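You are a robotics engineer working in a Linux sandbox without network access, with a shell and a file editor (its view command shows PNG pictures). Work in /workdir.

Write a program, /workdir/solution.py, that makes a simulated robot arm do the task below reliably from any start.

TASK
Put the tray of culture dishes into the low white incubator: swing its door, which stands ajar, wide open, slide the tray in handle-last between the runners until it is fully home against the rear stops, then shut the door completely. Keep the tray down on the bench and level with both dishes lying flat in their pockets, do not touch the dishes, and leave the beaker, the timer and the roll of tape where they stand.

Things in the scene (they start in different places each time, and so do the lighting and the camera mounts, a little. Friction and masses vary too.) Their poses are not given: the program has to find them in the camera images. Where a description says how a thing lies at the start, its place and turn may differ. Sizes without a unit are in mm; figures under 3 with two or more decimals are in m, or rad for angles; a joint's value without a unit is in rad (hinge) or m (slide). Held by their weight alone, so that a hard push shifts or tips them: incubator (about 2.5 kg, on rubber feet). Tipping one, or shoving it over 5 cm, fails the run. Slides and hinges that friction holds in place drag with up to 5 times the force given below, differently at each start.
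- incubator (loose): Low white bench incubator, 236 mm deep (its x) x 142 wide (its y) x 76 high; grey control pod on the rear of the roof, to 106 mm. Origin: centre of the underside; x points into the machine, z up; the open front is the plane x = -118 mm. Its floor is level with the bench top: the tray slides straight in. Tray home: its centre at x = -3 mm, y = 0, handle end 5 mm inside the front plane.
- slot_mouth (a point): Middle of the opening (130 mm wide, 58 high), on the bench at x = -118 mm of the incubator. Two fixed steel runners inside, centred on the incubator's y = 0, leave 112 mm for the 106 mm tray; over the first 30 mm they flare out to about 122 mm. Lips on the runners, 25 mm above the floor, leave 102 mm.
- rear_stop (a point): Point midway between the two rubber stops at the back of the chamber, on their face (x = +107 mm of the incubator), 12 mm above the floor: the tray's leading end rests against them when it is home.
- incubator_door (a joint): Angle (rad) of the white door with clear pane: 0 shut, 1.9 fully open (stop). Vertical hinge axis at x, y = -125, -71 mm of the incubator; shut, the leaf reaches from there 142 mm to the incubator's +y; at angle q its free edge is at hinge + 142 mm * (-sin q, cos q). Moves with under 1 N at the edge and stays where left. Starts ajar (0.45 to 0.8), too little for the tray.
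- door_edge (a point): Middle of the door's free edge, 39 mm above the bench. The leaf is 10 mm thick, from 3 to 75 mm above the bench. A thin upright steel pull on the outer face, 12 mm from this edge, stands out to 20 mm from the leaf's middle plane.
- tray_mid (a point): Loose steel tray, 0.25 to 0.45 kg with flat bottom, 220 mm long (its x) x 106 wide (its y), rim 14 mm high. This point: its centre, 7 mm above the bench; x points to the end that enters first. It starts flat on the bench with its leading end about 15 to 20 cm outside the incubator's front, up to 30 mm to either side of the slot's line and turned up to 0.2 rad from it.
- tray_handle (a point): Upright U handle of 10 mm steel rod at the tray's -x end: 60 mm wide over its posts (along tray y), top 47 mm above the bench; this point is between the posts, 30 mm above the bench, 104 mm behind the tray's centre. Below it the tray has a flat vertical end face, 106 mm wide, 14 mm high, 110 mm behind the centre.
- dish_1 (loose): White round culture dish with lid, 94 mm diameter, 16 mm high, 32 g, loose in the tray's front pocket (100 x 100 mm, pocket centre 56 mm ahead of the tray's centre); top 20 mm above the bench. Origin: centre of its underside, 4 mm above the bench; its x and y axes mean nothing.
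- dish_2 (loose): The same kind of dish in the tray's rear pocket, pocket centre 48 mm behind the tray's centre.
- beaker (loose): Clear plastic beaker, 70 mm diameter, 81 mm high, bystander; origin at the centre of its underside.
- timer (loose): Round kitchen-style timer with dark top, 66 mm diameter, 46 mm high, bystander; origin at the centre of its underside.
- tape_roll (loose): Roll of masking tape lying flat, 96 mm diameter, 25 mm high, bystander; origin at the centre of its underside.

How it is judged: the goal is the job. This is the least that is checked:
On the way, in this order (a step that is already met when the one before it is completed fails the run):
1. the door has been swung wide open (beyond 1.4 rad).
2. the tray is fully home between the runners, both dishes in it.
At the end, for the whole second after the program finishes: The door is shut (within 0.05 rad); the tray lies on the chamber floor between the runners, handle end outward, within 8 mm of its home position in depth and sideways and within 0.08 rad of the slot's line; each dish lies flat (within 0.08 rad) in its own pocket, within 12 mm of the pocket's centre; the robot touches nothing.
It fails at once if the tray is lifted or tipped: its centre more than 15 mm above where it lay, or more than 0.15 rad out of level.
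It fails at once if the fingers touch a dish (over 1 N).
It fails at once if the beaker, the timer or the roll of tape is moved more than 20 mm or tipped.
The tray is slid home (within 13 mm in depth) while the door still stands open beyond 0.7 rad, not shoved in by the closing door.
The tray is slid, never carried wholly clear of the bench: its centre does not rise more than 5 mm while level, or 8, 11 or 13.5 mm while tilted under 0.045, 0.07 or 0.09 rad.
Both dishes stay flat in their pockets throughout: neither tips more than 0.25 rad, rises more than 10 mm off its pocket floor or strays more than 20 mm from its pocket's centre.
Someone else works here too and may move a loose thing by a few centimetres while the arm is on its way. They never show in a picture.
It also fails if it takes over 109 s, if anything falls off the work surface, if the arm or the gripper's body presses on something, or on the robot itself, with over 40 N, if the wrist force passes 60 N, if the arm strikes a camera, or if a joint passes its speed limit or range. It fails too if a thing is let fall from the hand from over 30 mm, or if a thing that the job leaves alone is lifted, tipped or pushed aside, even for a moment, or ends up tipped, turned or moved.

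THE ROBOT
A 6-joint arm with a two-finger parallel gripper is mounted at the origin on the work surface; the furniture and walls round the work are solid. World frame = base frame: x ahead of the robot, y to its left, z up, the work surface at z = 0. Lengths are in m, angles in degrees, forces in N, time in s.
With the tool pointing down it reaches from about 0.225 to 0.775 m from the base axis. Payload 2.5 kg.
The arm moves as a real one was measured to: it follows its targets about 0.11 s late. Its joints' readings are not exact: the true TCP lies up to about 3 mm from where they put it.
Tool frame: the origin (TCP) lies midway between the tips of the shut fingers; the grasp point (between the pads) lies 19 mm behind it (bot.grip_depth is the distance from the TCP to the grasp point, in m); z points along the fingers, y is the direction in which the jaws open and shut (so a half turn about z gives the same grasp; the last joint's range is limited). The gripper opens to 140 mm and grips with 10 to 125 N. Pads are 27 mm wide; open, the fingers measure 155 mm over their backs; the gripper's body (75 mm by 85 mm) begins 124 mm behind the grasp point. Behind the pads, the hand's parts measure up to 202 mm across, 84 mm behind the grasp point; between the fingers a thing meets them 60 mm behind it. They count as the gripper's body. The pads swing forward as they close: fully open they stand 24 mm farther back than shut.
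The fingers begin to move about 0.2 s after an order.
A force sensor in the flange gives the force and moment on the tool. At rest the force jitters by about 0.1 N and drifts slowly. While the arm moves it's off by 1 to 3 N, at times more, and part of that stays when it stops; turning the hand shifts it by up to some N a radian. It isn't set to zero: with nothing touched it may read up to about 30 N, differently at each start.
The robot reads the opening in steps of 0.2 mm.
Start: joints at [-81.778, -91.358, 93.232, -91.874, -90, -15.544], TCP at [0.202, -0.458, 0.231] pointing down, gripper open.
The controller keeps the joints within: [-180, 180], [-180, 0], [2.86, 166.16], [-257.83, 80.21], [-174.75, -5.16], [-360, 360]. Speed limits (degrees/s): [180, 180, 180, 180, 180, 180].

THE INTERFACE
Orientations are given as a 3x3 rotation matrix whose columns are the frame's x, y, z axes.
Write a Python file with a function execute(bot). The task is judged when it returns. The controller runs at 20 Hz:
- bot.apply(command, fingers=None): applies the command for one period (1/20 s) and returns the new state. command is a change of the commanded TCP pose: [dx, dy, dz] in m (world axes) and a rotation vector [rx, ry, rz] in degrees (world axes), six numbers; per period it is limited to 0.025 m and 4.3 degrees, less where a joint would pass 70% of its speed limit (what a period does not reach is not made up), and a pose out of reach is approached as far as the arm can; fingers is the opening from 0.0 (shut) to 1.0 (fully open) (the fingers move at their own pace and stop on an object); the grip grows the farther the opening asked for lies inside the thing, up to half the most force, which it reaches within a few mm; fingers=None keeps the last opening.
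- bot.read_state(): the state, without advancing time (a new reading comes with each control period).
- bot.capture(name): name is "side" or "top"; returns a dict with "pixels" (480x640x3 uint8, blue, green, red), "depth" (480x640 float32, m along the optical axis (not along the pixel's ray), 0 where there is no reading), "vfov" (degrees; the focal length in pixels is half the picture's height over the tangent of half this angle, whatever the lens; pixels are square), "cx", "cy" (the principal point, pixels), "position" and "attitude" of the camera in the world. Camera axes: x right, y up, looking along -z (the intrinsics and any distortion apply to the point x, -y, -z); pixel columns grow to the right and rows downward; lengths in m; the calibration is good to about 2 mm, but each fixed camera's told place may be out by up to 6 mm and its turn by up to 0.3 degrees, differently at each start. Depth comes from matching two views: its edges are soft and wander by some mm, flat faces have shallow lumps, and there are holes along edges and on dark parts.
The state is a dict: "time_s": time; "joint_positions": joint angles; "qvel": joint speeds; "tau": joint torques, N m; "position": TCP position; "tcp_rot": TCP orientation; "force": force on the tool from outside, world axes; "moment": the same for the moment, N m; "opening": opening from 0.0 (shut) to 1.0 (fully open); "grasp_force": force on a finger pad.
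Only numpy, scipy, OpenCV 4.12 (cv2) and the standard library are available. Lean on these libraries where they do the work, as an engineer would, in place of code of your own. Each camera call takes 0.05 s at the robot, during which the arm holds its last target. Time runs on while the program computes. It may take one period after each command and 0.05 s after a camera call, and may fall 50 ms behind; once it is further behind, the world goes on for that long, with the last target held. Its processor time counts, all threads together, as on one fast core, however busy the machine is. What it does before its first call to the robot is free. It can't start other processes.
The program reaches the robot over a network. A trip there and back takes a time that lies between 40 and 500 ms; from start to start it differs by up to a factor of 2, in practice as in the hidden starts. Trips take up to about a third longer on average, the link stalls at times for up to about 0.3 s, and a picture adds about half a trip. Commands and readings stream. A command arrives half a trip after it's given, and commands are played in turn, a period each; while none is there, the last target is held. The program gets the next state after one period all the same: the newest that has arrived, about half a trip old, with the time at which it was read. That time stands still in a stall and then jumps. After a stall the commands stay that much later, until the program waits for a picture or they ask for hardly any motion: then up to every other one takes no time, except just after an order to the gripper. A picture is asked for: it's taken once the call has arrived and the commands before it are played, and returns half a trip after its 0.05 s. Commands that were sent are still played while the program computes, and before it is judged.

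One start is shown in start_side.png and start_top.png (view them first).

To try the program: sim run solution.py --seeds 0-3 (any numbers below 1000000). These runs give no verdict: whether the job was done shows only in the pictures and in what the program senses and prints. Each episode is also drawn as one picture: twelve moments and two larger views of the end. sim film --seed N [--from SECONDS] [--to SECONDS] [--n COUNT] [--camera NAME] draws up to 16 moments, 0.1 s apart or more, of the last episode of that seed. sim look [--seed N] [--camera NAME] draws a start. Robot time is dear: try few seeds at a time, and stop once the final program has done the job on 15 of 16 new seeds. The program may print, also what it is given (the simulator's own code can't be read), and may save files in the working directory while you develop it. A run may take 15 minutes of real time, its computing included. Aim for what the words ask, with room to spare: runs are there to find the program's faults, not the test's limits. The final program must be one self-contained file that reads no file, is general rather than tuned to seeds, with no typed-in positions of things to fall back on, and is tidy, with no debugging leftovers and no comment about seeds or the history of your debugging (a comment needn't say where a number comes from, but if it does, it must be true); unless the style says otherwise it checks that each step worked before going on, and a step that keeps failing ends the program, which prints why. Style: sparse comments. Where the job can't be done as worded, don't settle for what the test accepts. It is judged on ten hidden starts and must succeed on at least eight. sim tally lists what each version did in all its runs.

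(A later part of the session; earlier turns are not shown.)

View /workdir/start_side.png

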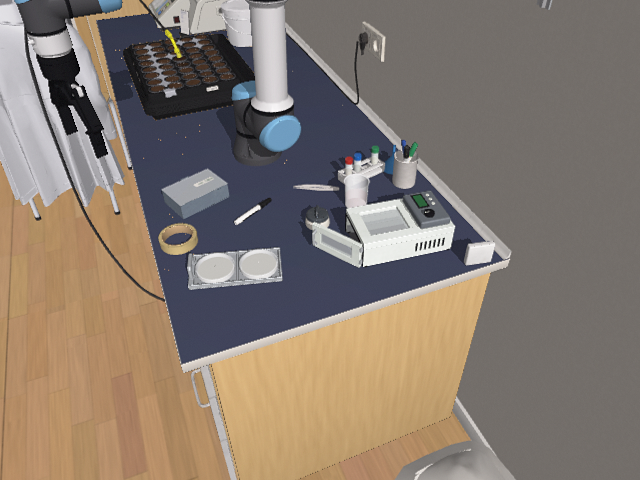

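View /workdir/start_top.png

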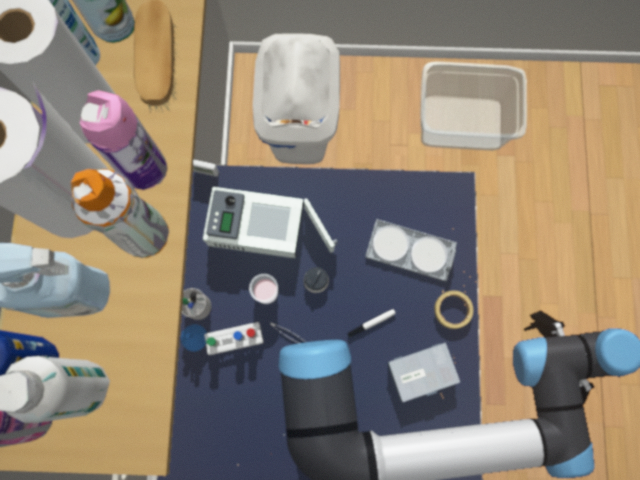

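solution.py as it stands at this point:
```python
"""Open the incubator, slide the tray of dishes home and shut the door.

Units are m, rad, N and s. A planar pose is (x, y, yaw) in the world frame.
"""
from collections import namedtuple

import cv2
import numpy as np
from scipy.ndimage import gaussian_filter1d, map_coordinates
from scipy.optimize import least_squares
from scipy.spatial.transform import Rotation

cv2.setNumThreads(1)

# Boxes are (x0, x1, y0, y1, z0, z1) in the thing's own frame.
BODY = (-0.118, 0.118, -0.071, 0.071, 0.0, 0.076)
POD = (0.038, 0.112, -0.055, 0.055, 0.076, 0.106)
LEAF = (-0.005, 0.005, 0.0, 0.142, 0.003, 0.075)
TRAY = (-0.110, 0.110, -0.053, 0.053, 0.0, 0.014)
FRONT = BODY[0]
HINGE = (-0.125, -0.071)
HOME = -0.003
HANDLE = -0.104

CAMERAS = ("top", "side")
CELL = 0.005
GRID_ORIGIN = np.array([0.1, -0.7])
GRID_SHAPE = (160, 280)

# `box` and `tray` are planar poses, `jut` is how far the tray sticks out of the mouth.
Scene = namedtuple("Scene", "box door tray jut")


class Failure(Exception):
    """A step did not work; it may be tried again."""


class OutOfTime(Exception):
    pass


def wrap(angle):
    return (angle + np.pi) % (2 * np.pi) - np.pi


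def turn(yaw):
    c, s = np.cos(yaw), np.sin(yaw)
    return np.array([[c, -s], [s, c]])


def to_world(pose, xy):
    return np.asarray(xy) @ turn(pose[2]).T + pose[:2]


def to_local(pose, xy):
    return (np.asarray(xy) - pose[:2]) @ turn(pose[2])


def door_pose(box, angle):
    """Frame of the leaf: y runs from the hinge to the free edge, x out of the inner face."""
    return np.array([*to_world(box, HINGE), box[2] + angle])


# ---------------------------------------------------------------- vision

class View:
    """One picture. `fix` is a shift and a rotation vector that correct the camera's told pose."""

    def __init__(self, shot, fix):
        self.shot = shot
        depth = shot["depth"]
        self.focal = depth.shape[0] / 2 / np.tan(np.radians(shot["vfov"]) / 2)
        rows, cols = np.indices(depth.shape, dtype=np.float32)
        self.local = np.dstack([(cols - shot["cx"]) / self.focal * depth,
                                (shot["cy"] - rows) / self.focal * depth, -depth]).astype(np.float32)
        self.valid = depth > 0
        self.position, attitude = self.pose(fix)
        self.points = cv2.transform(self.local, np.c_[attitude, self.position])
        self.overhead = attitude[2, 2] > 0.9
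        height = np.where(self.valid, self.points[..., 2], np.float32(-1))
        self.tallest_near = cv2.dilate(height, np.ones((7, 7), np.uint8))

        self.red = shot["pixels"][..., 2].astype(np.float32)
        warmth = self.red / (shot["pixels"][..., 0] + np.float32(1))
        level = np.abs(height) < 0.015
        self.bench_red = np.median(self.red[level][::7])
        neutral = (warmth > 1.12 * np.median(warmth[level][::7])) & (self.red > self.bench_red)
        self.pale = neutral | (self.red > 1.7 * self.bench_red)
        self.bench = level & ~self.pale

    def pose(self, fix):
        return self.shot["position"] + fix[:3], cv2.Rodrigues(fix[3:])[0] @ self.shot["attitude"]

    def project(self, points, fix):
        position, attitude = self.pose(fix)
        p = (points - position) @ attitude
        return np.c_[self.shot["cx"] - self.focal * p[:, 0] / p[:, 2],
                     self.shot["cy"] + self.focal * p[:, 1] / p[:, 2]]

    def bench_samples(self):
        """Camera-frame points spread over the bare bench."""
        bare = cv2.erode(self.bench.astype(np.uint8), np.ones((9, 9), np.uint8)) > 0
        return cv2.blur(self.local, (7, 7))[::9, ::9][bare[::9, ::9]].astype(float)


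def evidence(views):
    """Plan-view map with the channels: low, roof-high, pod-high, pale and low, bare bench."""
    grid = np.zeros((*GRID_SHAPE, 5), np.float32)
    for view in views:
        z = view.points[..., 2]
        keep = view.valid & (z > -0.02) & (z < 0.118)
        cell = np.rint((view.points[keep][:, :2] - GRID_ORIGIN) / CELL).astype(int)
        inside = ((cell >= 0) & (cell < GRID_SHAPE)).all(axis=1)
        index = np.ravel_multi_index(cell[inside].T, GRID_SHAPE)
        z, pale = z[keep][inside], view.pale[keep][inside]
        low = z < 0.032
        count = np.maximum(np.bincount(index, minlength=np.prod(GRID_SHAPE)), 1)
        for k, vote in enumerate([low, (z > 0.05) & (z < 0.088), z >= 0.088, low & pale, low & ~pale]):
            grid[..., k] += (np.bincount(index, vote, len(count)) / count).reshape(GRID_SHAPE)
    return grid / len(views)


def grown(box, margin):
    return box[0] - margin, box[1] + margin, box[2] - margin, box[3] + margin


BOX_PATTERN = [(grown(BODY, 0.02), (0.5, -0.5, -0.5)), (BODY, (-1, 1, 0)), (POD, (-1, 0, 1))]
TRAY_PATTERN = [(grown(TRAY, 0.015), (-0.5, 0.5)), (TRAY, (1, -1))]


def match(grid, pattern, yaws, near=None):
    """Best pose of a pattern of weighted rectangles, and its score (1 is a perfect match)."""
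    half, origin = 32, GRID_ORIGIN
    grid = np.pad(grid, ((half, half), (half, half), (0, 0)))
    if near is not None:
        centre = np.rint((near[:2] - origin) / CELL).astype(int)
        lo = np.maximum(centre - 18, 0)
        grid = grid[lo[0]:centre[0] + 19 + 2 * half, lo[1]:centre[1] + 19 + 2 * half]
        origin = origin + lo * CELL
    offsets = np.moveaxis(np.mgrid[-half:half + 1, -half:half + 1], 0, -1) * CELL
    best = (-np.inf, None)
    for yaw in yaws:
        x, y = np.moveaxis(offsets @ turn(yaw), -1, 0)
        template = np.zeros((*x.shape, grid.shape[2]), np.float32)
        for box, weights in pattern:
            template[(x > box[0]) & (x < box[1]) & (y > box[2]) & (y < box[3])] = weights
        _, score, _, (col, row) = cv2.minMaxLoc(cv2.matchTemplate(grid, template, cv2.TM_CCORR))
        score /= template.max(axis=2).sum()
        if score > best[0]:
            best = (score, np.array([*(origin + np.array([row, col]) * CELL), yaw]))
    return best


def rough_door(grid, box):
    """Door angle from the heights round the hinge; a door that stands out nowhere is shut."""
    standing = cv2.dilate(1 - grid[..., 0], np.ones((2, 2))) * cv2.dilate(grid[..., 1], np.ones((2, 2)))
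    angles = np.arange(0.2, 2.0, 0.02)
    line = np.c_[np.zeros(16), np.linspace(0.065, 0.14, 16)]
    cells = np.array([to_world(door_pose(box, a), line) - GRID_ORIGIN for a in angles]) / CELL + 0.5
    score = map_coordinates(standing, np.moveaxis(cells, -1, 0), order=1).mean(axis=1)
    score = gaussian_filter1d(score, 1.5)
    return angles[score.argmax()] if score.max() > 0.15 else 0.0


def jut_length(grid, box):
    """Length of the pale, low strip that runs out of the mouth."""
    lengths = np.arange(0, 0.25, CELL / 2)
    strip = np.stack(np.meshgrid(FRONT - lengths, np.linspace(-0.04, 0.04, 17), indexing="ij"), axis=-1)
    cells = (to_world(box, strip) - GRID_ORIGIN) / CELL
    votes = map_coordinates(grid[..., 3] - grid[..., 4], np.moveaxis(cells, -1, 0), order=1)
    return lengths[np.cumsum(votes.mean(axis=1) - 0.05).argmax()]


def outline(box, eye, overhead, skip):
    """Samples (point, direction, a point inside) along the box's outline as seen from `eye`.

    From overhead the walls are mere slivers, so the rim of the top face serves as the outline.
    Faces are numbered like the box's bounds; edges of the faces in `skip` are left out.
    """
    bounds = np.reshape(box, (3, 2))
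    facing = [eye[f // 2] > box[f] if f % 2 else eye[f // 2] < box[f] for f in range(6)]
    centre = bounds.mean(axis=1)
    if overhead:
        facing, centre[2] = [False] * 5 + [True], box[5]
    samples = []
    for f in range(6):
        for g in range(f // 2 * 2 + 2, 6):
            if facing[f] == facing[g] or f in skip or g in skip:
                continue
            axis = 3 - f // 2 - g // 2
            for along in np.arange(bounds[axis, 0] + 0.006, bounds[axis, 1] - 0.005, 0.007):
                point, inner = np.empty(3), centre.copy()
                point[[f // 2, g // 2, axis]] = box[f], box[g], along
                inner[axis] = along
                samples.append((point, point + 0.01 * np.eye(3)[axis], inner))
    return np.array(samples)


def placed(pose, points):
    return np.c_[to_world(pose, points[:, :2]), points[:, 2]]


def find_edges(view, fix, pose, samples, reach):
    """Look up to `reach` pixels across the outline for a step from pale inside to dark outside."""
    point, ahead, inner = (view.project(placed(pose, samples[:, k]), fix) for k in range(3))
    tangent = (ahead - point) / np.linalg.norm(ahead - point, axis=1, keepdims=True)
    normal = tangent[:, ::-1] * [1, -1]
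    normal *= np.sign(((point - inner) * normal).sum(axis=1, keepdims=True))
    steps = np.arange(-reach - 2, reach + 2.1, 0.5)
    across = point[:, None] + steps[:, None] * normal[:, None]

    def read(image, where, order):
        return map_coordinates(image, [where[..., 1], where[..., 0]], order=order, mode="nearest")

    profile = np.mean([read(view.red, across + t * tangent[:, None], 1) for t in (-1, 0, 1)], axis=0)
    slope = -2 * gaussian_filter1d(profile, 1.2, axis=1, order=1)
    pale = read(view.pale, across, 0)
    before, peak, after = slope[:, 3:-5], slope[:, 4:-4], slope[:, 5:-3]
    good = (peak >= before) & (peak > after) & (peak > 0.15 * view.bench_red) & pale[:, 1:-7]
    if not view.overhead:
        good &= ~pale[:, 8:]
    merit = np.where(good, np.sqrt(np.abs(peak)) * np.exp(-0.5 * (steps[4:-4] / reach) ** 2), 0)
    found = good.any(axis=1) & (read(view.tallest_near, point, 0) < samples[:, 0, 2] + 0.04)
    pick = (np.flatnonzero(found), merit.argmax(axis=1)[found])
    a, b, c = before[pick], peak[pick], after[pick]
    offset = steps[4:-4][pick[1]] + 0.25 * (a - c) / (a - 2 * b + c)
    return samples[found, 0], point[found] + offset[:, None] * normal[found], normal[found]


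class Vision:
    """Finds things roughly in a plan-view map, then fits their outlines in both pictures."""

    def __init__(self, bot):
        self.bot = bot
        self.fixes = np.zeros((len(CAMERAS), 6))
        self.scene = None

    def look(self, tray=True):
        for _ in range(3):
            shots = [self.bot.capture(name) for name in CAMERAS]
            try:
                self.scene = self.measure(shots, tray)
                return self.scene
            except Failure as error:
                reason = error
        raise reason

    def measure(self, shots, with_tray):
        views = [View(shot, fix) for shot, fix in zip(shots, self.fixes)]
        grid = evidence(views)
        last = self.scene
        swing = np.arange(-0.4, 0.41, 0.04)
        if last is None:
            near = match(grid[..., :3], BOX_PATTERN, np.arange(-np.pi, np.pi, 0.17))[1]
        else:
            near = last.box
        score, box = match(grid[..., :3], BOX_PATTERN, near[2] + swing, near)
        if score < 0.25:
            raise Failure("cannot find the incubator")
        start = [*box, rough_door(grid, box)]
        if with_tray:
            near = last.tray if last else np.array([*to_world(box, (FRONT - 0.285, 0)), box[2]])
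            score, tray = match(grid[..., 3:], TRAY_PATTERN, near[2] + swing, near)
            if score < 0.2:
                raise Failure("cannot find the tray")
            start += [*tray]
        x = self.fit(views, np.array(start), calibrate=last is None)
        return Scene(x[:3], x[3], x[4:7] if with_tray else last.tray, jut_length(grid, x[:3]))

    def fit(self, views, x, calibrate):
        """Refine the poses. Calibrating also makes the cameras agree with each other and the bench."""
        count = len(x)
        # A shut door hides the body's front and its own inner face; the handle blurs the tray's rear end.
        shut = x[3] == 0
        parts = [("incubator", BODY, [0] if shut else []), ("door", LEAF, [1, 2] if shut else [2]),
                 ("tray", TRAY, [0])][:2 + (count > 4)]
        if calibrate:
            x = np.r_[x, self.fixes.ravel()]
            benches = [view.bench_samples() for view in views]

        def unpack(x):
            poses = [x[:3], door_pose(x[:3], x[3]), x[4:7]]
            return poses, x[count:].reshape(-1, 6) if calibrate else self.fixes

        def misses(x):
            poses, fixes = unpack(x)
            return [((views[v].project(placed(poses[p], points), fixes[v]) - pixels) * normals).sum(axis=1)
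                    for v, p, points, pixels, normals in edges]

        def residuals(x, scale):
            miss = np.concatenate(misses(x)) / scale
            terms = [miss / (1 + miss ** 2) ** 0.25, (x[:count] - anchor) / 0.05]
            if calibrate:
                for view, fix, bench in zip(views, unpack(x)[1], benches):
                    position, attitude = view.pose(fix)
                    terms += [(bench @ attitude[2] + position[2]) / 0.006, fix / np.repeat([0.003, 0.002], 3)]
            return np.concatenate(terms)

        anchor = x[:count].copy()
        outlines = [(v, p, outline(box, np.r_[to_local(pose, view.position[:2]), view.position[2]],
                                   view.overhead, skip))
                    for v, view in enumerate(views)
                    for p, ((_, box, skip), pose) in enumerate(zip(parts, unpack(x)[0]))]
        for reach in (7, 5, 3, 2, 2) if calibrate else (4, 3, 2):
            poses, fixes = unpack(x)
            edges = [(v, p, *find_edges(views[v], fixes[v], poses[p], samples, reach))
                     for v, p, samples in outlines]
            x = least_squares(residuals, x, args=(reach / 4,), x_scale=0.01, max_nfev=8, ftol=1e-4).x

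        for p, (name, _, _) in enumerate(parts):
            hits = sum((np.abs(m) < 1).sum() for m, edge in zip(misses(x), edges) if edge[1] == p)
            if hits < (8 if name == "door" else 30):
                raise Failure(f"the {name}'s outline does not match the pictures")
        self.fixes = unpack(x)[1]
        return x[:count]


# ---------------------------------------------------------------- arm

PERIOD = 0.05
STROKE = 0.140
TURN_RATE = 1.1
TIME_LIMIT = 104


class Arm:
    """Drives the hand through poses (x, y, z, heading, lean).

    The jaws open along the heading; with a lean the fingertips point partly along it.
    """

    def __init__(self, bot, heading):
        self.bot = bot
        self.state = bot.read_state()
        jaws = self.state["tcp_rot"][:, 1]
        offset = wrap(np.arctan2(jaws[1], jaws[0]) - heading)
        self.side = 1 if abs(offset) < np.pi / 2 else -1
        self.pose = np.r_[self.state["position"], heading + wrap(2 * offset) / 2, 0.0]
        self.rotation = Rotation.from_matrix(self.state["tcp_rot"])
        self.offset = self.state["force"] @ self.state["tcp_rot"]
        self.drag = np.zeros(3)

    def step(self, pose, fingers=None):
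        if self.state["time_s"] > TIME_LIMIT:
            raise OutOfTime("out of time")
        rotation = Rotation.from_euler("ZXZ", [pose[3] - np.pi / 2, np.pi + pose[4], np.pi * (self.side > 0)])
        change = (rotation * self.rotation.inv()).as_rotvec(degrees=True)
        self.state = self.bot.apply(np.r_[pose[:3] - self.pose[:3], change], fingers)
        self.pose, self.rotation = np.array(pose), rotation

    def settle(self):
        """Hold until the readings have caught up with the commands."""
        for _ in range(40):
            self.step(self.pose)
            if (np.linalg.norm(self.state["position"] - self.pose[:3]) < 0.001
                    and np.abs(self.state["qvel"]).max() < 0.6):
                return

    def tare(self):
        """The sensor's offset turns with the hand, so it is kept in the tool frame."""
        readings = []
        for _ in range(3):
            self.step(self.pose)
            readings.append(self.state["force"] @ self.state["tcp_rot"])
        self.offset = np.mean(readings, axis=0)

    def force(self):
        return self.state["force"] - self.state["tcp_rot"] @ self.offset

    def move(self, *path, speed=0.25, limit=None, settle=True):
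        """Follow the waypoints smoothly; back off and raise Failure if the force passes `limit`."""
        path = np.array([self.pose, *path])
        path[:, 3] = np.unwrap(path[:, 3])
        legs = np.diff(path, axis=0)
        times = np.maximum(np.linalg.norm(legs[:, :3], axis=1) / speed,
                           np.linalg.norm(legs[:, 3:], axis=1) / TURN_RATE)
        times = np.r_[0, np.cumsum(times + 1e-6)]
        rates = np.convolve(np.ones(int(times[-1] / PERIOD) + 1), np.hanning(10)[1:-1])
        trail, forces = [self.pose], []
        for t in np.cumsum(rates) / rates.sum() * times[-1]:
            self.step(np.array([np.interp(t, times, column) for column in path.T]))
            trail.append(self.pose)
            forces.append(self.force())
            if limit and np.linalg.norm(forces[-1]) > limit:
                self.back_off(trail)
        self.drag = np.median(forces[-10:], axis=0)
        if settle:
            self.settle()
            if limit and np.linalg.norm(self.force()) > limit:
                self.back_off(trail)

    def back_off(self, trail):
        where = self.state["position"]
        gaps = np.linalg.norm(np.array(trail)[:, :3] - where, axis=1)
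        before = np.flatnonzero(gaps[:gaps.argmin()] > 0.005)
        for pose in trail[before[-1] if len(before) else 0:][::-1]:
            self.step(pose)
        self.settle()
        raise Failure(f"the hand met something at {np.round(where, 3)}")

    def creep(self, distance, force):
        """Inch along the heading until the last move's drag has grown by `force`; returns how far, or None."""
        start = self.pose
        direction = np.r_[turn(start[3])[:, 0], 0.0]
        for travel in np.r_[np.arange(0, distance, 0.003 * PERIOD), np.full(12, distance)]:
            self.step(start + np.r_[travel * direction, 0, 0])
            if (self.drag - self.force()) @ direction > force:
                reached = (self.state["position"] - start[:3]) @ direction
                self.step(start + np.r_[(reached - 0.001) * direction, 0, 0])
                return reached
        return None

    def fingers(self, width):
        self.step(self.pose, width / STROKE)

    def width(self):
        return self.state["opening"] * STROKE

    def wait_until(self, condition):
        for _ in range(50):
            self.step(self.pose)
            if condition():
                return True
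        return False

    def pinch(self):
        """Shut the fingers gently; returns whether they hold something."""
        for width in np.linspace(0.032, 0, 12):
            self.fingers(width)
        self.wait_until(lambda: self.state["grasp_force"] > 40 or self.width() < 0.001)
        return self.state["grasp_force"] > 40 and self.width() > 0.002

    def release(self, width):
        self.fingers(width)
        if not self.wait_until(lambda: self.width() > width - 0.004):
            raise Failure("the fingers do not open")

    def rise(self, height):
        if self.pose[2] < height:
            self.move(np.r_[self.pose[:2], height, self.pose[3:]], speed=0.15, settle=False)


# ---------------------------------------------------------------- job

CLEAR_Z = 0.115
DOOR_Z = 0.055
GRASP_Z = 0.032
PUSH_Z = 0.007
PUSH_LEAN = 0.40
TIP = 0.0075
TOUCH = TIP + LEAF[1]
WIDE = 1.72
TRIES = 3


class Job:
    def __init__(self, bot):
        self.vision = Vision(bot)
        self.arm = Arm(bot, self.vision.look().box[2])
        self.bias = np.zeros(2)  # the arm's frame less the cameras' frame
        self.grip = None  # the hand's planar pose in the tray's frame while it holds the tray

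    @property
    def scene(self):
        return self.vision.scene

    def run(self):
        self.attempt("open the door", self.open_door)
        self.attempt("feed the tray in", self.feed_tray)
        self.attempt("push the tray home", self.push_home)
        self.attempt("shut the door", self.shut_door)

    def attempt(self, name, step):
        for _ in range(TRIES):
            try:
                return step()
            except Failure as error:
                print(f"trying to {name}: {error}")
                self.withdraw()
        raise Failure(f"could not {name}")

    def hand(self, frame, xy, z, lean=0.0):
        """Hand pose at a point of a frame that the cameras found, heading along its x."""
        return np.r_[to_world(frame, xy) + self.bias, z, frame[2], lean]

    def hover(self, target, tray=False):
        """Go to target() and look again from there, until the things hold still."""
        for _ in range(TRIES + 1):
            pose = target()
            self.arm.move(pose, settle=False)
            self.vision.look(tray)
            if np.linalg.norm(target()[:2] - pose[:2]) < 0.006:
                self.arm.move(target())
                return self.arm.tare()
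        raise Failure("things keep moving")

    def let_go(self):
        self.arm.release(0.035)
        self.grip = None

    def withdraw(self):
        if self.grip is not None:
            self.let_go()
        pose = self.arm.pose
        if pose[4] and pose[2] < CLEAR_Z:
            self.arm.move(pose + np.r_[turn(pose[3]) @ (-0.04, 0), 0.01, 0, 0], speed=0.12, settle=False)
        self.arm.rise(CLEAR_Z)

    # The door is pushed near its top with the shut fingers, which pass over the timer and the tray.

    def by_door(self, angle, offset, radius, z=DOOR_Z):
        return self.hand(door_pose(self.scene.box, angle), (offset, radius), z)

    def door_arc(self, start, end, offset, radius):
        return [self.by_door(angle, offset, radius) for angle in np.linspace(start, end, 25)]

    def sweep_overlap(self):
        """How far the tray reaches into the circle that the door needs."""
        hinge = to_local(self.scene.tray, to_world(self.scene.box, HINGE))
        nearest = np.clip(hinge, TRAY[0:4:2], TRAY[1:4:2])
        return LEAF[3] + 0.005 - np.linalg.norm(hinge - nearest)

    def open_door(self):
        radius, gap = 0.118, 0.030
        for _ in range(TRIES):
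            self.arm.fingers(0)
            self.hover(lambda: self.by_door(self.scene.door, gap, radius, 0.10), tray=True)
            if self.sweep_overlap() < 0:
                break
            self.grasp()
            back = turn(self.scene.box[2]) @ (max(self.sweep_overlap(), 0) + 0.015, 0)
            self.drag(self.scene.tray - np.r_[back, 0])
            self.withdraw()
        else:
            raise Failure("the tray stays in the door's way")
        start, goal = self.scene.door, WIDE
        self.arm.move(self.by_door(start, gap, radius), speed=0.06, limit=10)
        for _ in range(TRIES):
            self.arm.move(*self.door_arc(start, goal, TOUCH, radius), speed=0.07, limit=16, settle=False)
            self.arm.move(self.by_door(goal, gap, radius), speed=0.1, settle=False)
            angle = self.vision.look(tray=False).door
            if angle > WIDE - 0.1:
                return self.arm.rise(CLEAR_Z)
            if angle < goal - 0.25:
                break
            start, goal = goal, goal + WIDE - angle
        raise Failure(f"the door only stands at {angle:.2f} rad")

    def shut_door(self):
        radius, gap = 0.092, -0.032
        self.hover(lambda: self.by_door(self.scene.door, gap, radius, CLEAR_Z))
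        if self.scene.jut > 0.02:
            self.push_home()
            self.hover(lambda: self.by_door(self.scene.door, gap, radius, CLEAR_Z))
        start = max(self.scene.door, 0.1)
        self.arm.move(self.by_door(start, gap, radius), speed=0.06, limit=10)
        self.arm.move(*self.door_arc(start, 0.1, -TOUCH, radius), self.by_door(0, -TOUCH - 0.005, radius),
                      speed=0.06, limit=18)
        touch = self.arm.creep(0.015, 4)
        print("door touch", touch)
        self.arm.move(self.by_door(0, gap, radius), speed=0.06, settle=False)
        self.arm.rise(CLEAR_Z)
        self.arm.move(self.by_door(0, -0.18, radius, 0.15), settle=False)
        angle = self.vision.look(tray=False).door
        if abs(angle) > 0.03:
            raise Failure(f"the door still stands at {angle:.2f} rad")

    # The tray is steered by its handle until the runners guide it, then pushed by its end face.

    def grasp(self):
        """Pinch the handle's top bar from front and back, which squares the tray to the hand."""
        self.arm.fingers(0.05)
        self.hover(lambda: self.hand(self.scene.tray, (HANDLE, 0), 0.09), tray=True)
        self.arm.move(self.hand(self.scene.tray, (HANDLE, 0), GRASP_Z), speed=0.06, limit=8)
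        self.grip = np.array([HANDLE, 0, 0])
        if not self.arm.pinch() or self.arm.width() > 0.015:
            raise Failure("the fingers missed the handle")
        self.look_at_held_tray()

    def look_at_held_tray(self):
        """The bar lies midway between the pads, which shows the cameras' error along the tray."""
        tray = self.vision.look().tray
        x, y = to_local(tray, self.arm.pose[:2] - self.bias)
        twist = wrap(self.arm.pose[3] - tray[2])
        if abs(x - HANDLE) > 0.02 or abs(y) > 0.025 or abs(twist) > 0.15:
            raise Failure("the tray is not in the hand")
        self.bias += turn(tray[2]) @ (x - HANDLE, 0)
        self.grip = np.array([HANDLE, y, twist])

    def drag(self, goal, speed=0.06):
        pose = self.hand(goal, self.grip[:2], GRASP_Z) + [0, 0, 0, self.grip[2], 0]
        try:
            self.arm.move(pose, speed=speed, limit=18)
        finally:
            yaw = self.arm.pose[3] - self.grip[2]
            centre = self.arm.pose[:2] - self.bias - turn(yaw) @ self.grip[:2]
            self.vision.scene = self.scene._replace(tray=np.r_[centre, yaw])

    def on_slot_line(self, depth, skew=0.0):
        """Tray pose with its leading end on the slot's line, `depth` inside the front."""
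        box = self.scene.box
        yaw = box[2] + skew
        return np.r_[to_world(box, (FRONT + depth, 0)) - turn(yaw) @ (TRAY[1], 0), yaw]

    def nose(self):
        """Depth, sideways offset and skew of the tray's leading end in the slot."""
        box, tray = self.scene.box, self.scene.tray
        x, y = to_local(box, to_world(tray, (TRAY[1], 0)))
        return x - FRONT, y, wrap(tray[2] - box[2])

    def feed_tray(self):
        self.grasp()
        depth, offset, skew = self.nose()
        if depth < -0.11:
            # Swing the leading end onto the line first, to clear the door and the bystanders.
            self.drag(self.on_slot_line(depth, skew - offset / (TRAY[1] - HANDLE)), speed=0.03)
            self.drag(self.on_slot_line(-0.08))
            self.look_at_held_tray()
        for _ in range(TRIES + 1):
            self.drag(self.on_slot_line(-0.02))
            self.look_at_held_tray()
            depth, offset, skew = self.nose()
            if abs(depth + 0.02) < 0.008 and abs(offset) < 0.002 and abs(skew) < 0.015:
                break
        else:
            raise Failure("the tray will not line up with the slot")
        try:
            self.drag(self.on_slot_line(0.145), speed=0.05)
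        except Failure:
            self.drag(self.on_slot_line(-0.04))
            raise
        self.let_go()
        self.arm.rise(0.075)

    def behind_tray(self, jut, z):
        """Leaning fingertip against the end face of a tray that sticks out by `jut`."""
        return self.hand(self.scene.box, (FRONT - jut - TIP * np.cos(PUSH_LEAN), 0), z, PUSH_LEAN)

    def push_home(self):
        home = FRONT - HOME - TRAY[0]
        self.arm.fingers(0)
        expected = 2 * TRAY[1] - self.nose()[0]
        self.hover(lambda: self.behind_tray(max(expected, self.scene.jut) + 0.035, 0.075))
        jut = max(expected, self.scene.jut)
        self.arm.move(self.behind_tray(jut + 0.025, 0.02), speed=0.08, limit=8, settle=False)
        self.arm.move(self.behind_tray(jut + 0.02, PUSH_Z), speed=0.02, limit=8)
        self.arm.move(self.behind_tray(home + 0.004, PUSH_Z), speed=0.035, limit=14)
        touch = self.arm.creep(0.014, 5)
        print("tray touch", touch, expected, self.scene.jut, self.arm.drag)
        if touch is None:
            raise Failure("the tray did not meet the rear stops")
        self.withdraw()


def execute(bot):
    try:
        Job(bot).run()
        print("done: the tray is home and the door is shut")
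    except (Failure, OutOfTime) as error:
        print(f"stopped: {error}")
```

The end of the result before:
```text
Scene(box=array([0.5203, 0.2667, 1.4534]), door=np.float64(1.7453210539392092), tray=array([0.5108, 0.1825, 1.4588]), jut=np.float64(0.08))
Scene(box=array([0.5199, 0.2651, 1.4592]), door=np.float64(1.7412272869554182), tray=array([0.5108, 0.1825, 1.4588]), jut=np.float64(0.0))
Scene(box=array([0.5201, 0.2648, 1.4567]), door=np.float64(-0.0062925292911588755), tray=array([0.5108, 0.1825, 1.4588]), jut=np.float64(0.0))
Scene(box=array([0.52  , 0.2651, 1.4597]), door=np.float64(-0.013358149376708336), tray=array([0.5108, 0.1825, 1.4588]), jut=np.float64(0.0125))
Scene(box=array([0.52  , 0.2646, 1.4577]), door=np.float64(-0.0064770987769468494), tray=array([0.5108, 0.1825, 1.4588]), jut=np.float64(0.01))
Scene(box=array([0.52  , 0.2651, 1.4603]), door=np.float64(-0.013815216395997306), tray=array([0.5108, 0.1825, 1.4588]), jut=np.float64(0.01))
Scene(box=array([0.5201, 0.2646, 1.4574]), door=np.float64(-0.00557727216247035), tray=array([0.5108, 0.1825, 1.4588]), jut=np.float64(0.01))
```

```bash
cd /workdir; python3 - <<'E'
s=open('solution.py').read()
def rep(a,b):
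    global s
    assert s.count(a)==1,(a,s.count(a))
    s=s.replace(a,b)
rep('''        if self.scene.jut > 0.02:
            self.push_home()
            self.hover(lambda: self.by_door(self.scene.door, gap, radius, CLEAR_Z))
''','')
rep('''rear stops")
        self.withdraw()
''','''rear stops")
        self.withdraw()
        if self.vision.look(tray=False).jut > 0.012:
            raise Failure("the tray still sticks out")
''')
open('solution.py','w').write(s)
E
cat solution.py rec_tail.py > dev.py; sim run dev.py --seeds 1-4
```

```text
seed 1: stopped at 78.94 s: the program stopped with an error, or used up its computing time (78.94 s, 1.13 s of it while the program computed)
  peaks (forces smoothed over 0.04 s; joint_speed as a share of its limit): {'wrist_N': 8.65, 'joint_speed': 0.33}
  printed:
    Traceback (most recent call last):
      File "/workdir/dev.py", line 693, in execute
        pickle.dump(dict(log=r.log,shots=r.shots,ev=ev),open(fn,'wb'))
        ~~~~~~~~~~~^^^^^^^^^^^^^^^^^^^^^^^^^^^^^^^^^^^^^^^^^^^^^^^^^^^
    OSError: [Errno 27] File too large
    t=1.0 [0.5345 0.2107 1.6479] 0.567 [ 0.5462 -0.2013  1.6667] rel [-0.4116  0.0201] 0.019 jut 0.000
    -- open_door t=1.0 bias [0. 0.]
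    t=4.6 [0.5345 0.2111 1.6515] 0.568 [ 0.5463 -0.2015  1.665 ] rel [-0.4122  0.0215] 0.014 jut 0.010
    t=10.7 [0.5345 0.2106 1.6496] 1.677 [ 0.5463 -0.2015  1.665 ] rel [-0.4118  0.0207] 0.015 jut 0.000
    -- feed_tray t=11.5 bias [0. 0.]
    t=14.2 [0.5345 0.2107 1.6482] 1.679 [ 0.5464 -0.2012  1.6685] rel [-0.4116  0.0201] 0.020 jut 0.000
    t=18.3 [0.5345 0.2107 1.6492] 1.676 [ 0.5468 -0.1982  1.6655] rel [-0.4086  0.0198] 0.016 jut 0.000
    t=22.2 [0.5345 0.2108 1.6488] 1.679 [ 0.5594 -0.0963  1.6456] rel [-0.3081 -0.0009] -0.003 jut 0.247
    t=24.6 [0.5345 0.2108 1.6487] 1.679 [ 0.5541 -0.0364  1.6483] rel [-0.248  -0.0003] -0.000 jut 0.240
    -- push_home t=29.8 bias [ 0.0003 -0.0029]
    t=31.7 [0.5344 0.211  1.6475] 1.680 [0.5409 0.128  1.6487] rel [-0.0832 -0.0001] 0.001 jut 0.077
    t=33.4 [0.5345 0.2108 1.6472] 1.681 [0.5409 0.128  1.6487] rel [-0.0831 -0.0001] 0.002 jut 0.077
    tray touch 0.003091900786031584 0.07500000000000001 0.0775 [ 0.4758 -0.4803  0.1914]
    t=43.9 [0.5345 0.2107 1.6482] 1.679 [0.5409 0.128  1.6487] rel [-0.0829 -0.0001] 0.001 jut 0.000
    -- shut_door t=43.9 bias [ 0.0003 -0.0029]
    t=46.5 [0.5345 0.2104 1.65  ] 1.676 [0.5409 0.128  1.6487] rel [-0.0827  0.0001] -0.001 jut 0.000
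    door touch 0.004602420392441368
    t=57.9 [0.5342 0.211  1.6468] 0.036 [0.5409 0.128  1.6487] rel [-0.0833 -0.0004] 0.002 jut 0.015
    trying to shut the door: the door still stands at 0.04 rad
    -- shut_door t=57.9 bias [ 0.0003 -0.0029]
    t=59.6 [0.5344 0.2112 1.6526] 0.025 [0.5409 0.128  1.6487] rel [-0.0835  0.0003] -0.004 jut 0.013
    door touch 0.0038835051223487156
    t=68.3 [0.5342 0.211  1.6467] 0.036 [0.5409 0.128  1.6487] rel [-0.0833 -0.0004] 0.002 jut 0.010
    trying to shut the door: the door still stands at 0.04 rad
    -- shut_door t=68.3 bias [ 0.0003 -0.0029]
    t=70.0 [0.5344 0.2112 1.6521] 0.023 [0.5409 0.128  1.6487] rel [-0.0834  0.0002] -0.003 jut 0.013
    door touch 0.0038394332487726277
    t=78.8 [0.5342 0.211  1.6467] 0.036 [0.5409 0.128  1.6487] rel [-0.0833 -0.0004] 0.002 jut 0.013
    trying to shut the door: the door still stands at 0.04 rad
    stopped: could not shut the door
    data/r_1799225022656.pkl
seed 2: ran (58.43 s, 1.32 s of it while the program computed)
  peaks (forces smoothed over 0.04 s; joint_speed as a share of its limit): {'wrist_N': 9.92, 'joint_speed': 0.33}
  printed:
    t=0.9 [0.5128 0.253  1.4781] 0.652 [ 0.4925 -0.1446  1.3804] rel [-0.3978 -0.0166] -0.098 jut 0.000
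    -- open_door t=0.9 bias [0. 0.]
    t=4.4 [0.5125 0.2539 1.4798] 0.657 [ 0.493  -0.1449  1.3769] rel [-0.3989 -0.0168] -0.103 jut 0.000
    t=10.1 [0.5125 0.2531 1.4765] 1.739 [ 0.493  -0.1449  1.3769] rel [-0.3981 -0.0181] -0.100 jut 0.000
    -- feed_tray t=10.9 bias [0. 0.]
    t=13.6 [0.5125 0.2532 1.4752] 1.743 [ 0.4925 -0.1446  1.3819] rel [-0.3979 -0.0182] -0.093 jut 0.000
    t=17.3 [0.5124 0.2532 1.4765] 1.740 [ 0.4933 -0.1431  1.3809] rel [-0.3963 -0.0184] -0.096 jut 0.000
    t=20.9 [0.5125 0.253  1.4759] 1.739 [ 0.4834 -0.0531  1.475 ] rel [-0.3075 -0.0001] -0.001 jut 0.247
    t=23.1 [0.5125 0.253  1.4752] 1.741 [0.4887 0.0038 1.4762] rel [-0.2503 -0.0001] 0.001 jut 0.238
    -- push_home t=28.3 bias [-0.0001  0.0004]
    t=30.1 [0.5124 0.2548 1.4743] 1.743 [0.5046 0.1704 1.4752] rel [-0.0847 -0.0004] 0.001 jut 0.077
    t=31.8 [0.5124 0.2548 1.4744] 1.742 [0.5046 0.1704 1.4752] rel [-0.0847 -0.0004] 0.001 jut 0.077
    tray touch 0.0037488578310400727 0.07500000000000004 0.0775 [ 0.2927 -1.3936  1.1302]
    t=42.4 [0.5124 0.2534 1.4762] 1.739 [0.5046 0.1704 1.4752] rel [-0.0834 -0.    ] -0.001 jut 0.000
    -- shut_door t=42.4 bias [-0.0001  0.0004]
    t=45.1 [0.5124 0.2532 1.4753] 1.742 [0.5046 0.1704 1.4752] rel [-0.0831 -0.0001] -0.000 jut 0.000
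    door touch 0.006421925810319162
    t=56.9 [0.5125 0.2532 1.4707] 0.004 [0.5046 0.1704 1.4752] rel [-0.0832 -0.0004] 0.004 jut 0.010
    done: the tray is home and the door is shut
    data/r_1799225011616.pkl
seed 3: stopped at 79.93 s: the program stopped with an error, or used up its computing time (79.93 s, 1.59 s of it while the program computed)
  peaks (forces smoothed over 0.04 s; joint_speed as a share of its limit): {'wrist_N': 9.0, 'joint_speed': 0.33}
  printed:
    Traceback (most recent call last):
      File "/workdir/dev.py", line 693, in execute
        pickle.dump(dict(log=r.log,shots=r.shots,ev=ev),open(fn,'wb'))
        ~~~~~~~~~~~^^^^^^^^^^^^^^^^^^^^^^^^^^^^^^^^^^^^^^^^^^^^^^^^^^^
    OSError: [Errno 27] File too large
    t=1.0 [0.5532 0.1992 1.5753] 0.497 [ 0.5543 -0.212   1.665 ] rel [-0.4112  0.0008] 0.090 jut 0.005
    -- open_door t=1.0 bias [0. 0.]
    t=4.6 [0.5531 0.2001 1.5745] 0.510 [ 0.5545 -0.212   1.6622] rel [-0.4122  0.0002] 0.088 jut 0.000
    t=10.8 [0.5532 0.1992 1.5747] 1.687 [ 0.5545 -0.212   1.6622] rel [-0.4112  0.0004] 0.087 jut 0.000
    -- feed_tray t=11.6 bias [0. 0.]
    t=14.3 [0.5532 0.1995 1.5743] 1.686 [ 0.5547 -0.212   1.6678] rel [-0.4114 -0.    ] 0.094 jut 0.000
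    t=18.4 [0.5532 0.1994 1.5744] 1.686 [ 0.5552 -0.2142  1.6661] rel [-0.4136 -0.0005] 0.092 jut 0.000
    t=22.3 [0.5531 0.1997 1.5739] 1.689 [ 0.5548 -0.1088  1.587 ] rel [-0.3084 -0.0007] 0.013 jut 0.247
    t=24.7 [0.5531 0.1996 1.5749] 1.686 [ 0.554  -0.0486  1.5565] rel [-0.2482  0.0002] -0.018 jut 0.238
    t=26.2 [0.5532 0.1997 1.5745] 1.687 [ 0.5543 -0.0485  1.5651] rel [-0.2482 -0.0002] -0.009 jut 0.238
    -- push_home t=31.4 bias [-0.0002  0.0028]
    t=33.3 [0.5532 0.2001 1.5725] 1.689 [0.5535 0.1167 1.5745] rel [-0.0834 -0.0001] 0.002 jut 0.077
    t=35.0 [0.5532 0.1996 1.5732] 1.689 [0.5535 0.1167 1.5745] rel [-0.0829 -0.0001] 0.001 jut 0.077
    tray touch 0.002928705469393036 0.0750000000000001 0.0775 [-0.451  -0.7504  0.3982]
    t=45.5 [0.5532 0.1996 1.5738] 1.687 [0.5535 0.1167 1.5745] rel [-0.083 -0.   ] 0.001 jut 0.000
    -- shut_door t=45.5 bias [-0.0002  0.0028]
    t=48.1 [0.5531 0.1989 1.5759] 1.685 [0.5535 0.1167 1.5745] rel [-0.0822  0.    ] -0.001 jut 0.000
    door touch 0.0046538044200389195
    t=59.5 [0.553  0.2    1.5715] 0.034 [0.5535 0.1167 1.5745] rel [-0.0833 -0.0004] 0.003 jut 0.000
    trying to shut the door: the door still stands at 0.03 rad
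    -- shut_door t=59.5 bias [-0.0002  0.0028]
    t=61.1 [0.553  0.2003 1.5745] 0.042 [0.5535 0.1167 1.5745] rel [-0.0837 -0.0001] 0.000 jut 0.000
    door touch 0.0031302184554622796
    t=69.7 [0.553  0.2    1.5712] 0.033 [0.5535 0.1167 1.5745] rel [-0.0833 -0.0004] 0.003 jut 0.015
    trying to shut the door: the door still stands at 0.03 rad
    -- shut_door t=69.7 bias [-0.0002  0.0028]
    t=71.3 [0.5531 0.2003 1.5746] 0.035 [0.5535 0.1167 1.5745] rel [-0.0836 -0.0001] -0.000 jut 0.000
    door touch 0.0032440674322911397
    t=79.8 [0.553  0.2    1.5717] 0.034 [0.5535 0.1167 1.5745] rel [-0.0833 -0.0004] 0.003 jut 0.000
    trying to shut the door: the door still stands at 0.03 rad
    stopped: could not shut the door
    data/r_1799225023323.pkl
seed 4: ran (61.73 s, 1.3 s of it while the program computed)
  peaks (forces smoothed over 0.04 s; joint_speed as a share of its limit): {'wrist_N': 9.61, 'joint_speed': 0.33}
  printed:
    t=1.0 [0.5589 0.182  1.4717] 0.660 [ 0.498  -0.225   1.6143] rel [-0.4111  0.0204] 0.143 jut 0.000
    -- open_door t=1.0 bias [0. 0.]
    t=4.7 [0.559  0.1826 1.4703] 0.668 [ 0.4983 -0.2252  1.6116] rel [-0.4118  0.0195] 0.141 jut 0.000
    t=10.7 [0.5589 0.1824 1.4713] 1.689 [ 0.4983 -0.2252  1.6116] rel [-0.4115  0.0198] 0.140 jut 0.000
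    -- feed_tray t=11.6 bias [0. 0.]
    t=14.2 [0.5588 0.1826 1.4712] 1.688 [ 0.4981 -0.225   1.6168] rel [-0.4116  0.0199] 0.146 jut 0.000
    t=18.6 [0.5588 0.1826 1.472 ] 1.686 [ 0.4986 -0.2275  1.6114] rel [-0.414   0.0195] 0.139 jut 0.000
    t=22.8 [0.5589 0.1824 1.4707] 1.685 [ 0.5289 -0.1251  1.47  ] rel [-0.3089 -0.0009] -0.001 jut 0.247
    t=25.3 [0.5589 0.1824 1.4703] 1.684 [ 0.5343 -0.0645  1.4711] rel [-0.2481 -0.0003] 0.001 jut 0.238
    -- push_home t=30.5 bias [0.     0.0038]
    t=32.5 [0.5588 0.1829 1.4692] 1.692 [0.5505 0.0998 1.4703] rel [-0.0836 -0.0002] 0.001 jut 0.077
    t=34.4 [0.5588 0.1829 1.4689] 1.692 [0.5505 0.0998 1.4703] rel [-0.0835 -0.0002] 0.001 jut 0.077
    tray touch 0.004084264999846384 0.07500000000000004 0.0775 [-0.3305 -0.8193 -0.0011]
    t=45.6 [0.5589 0.1826 1.4713] 1.690 [0.5505 0.0998 1.4703] rel [-0.0833  0.0001] -0.001 jut 0.000
    -- shut_door t=45.6 bias [0.     0.0038]
    t=48.3 [0.5588 0.1823 1.4712] 1.692 [0.5505 0.0998 1.4703] rel [-0.0829 -0.    ] -0.001 jut 0.000
    door touch 0.005839329307521596
    t=60.2 [0.5588 0.1824 1.4691] 0.010 [0.5505 0.0998 1.4703] rel [-0.0831 -0.0001] 0.001 jut 0.013
    done: the tray is home and the door is shut
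    data/r_1799225012846.pkl
seed 1 drawn, picture: /workdir/pics/film_10_1.png
seed 2 drawn, picture: /workdir/pics/film_10_2.png
seed 3 drawn, picture: /workdir/pics/film_10_3.png
seed 4 drawn, picture: /workdir/pics/film_10_4.png
4 run
```

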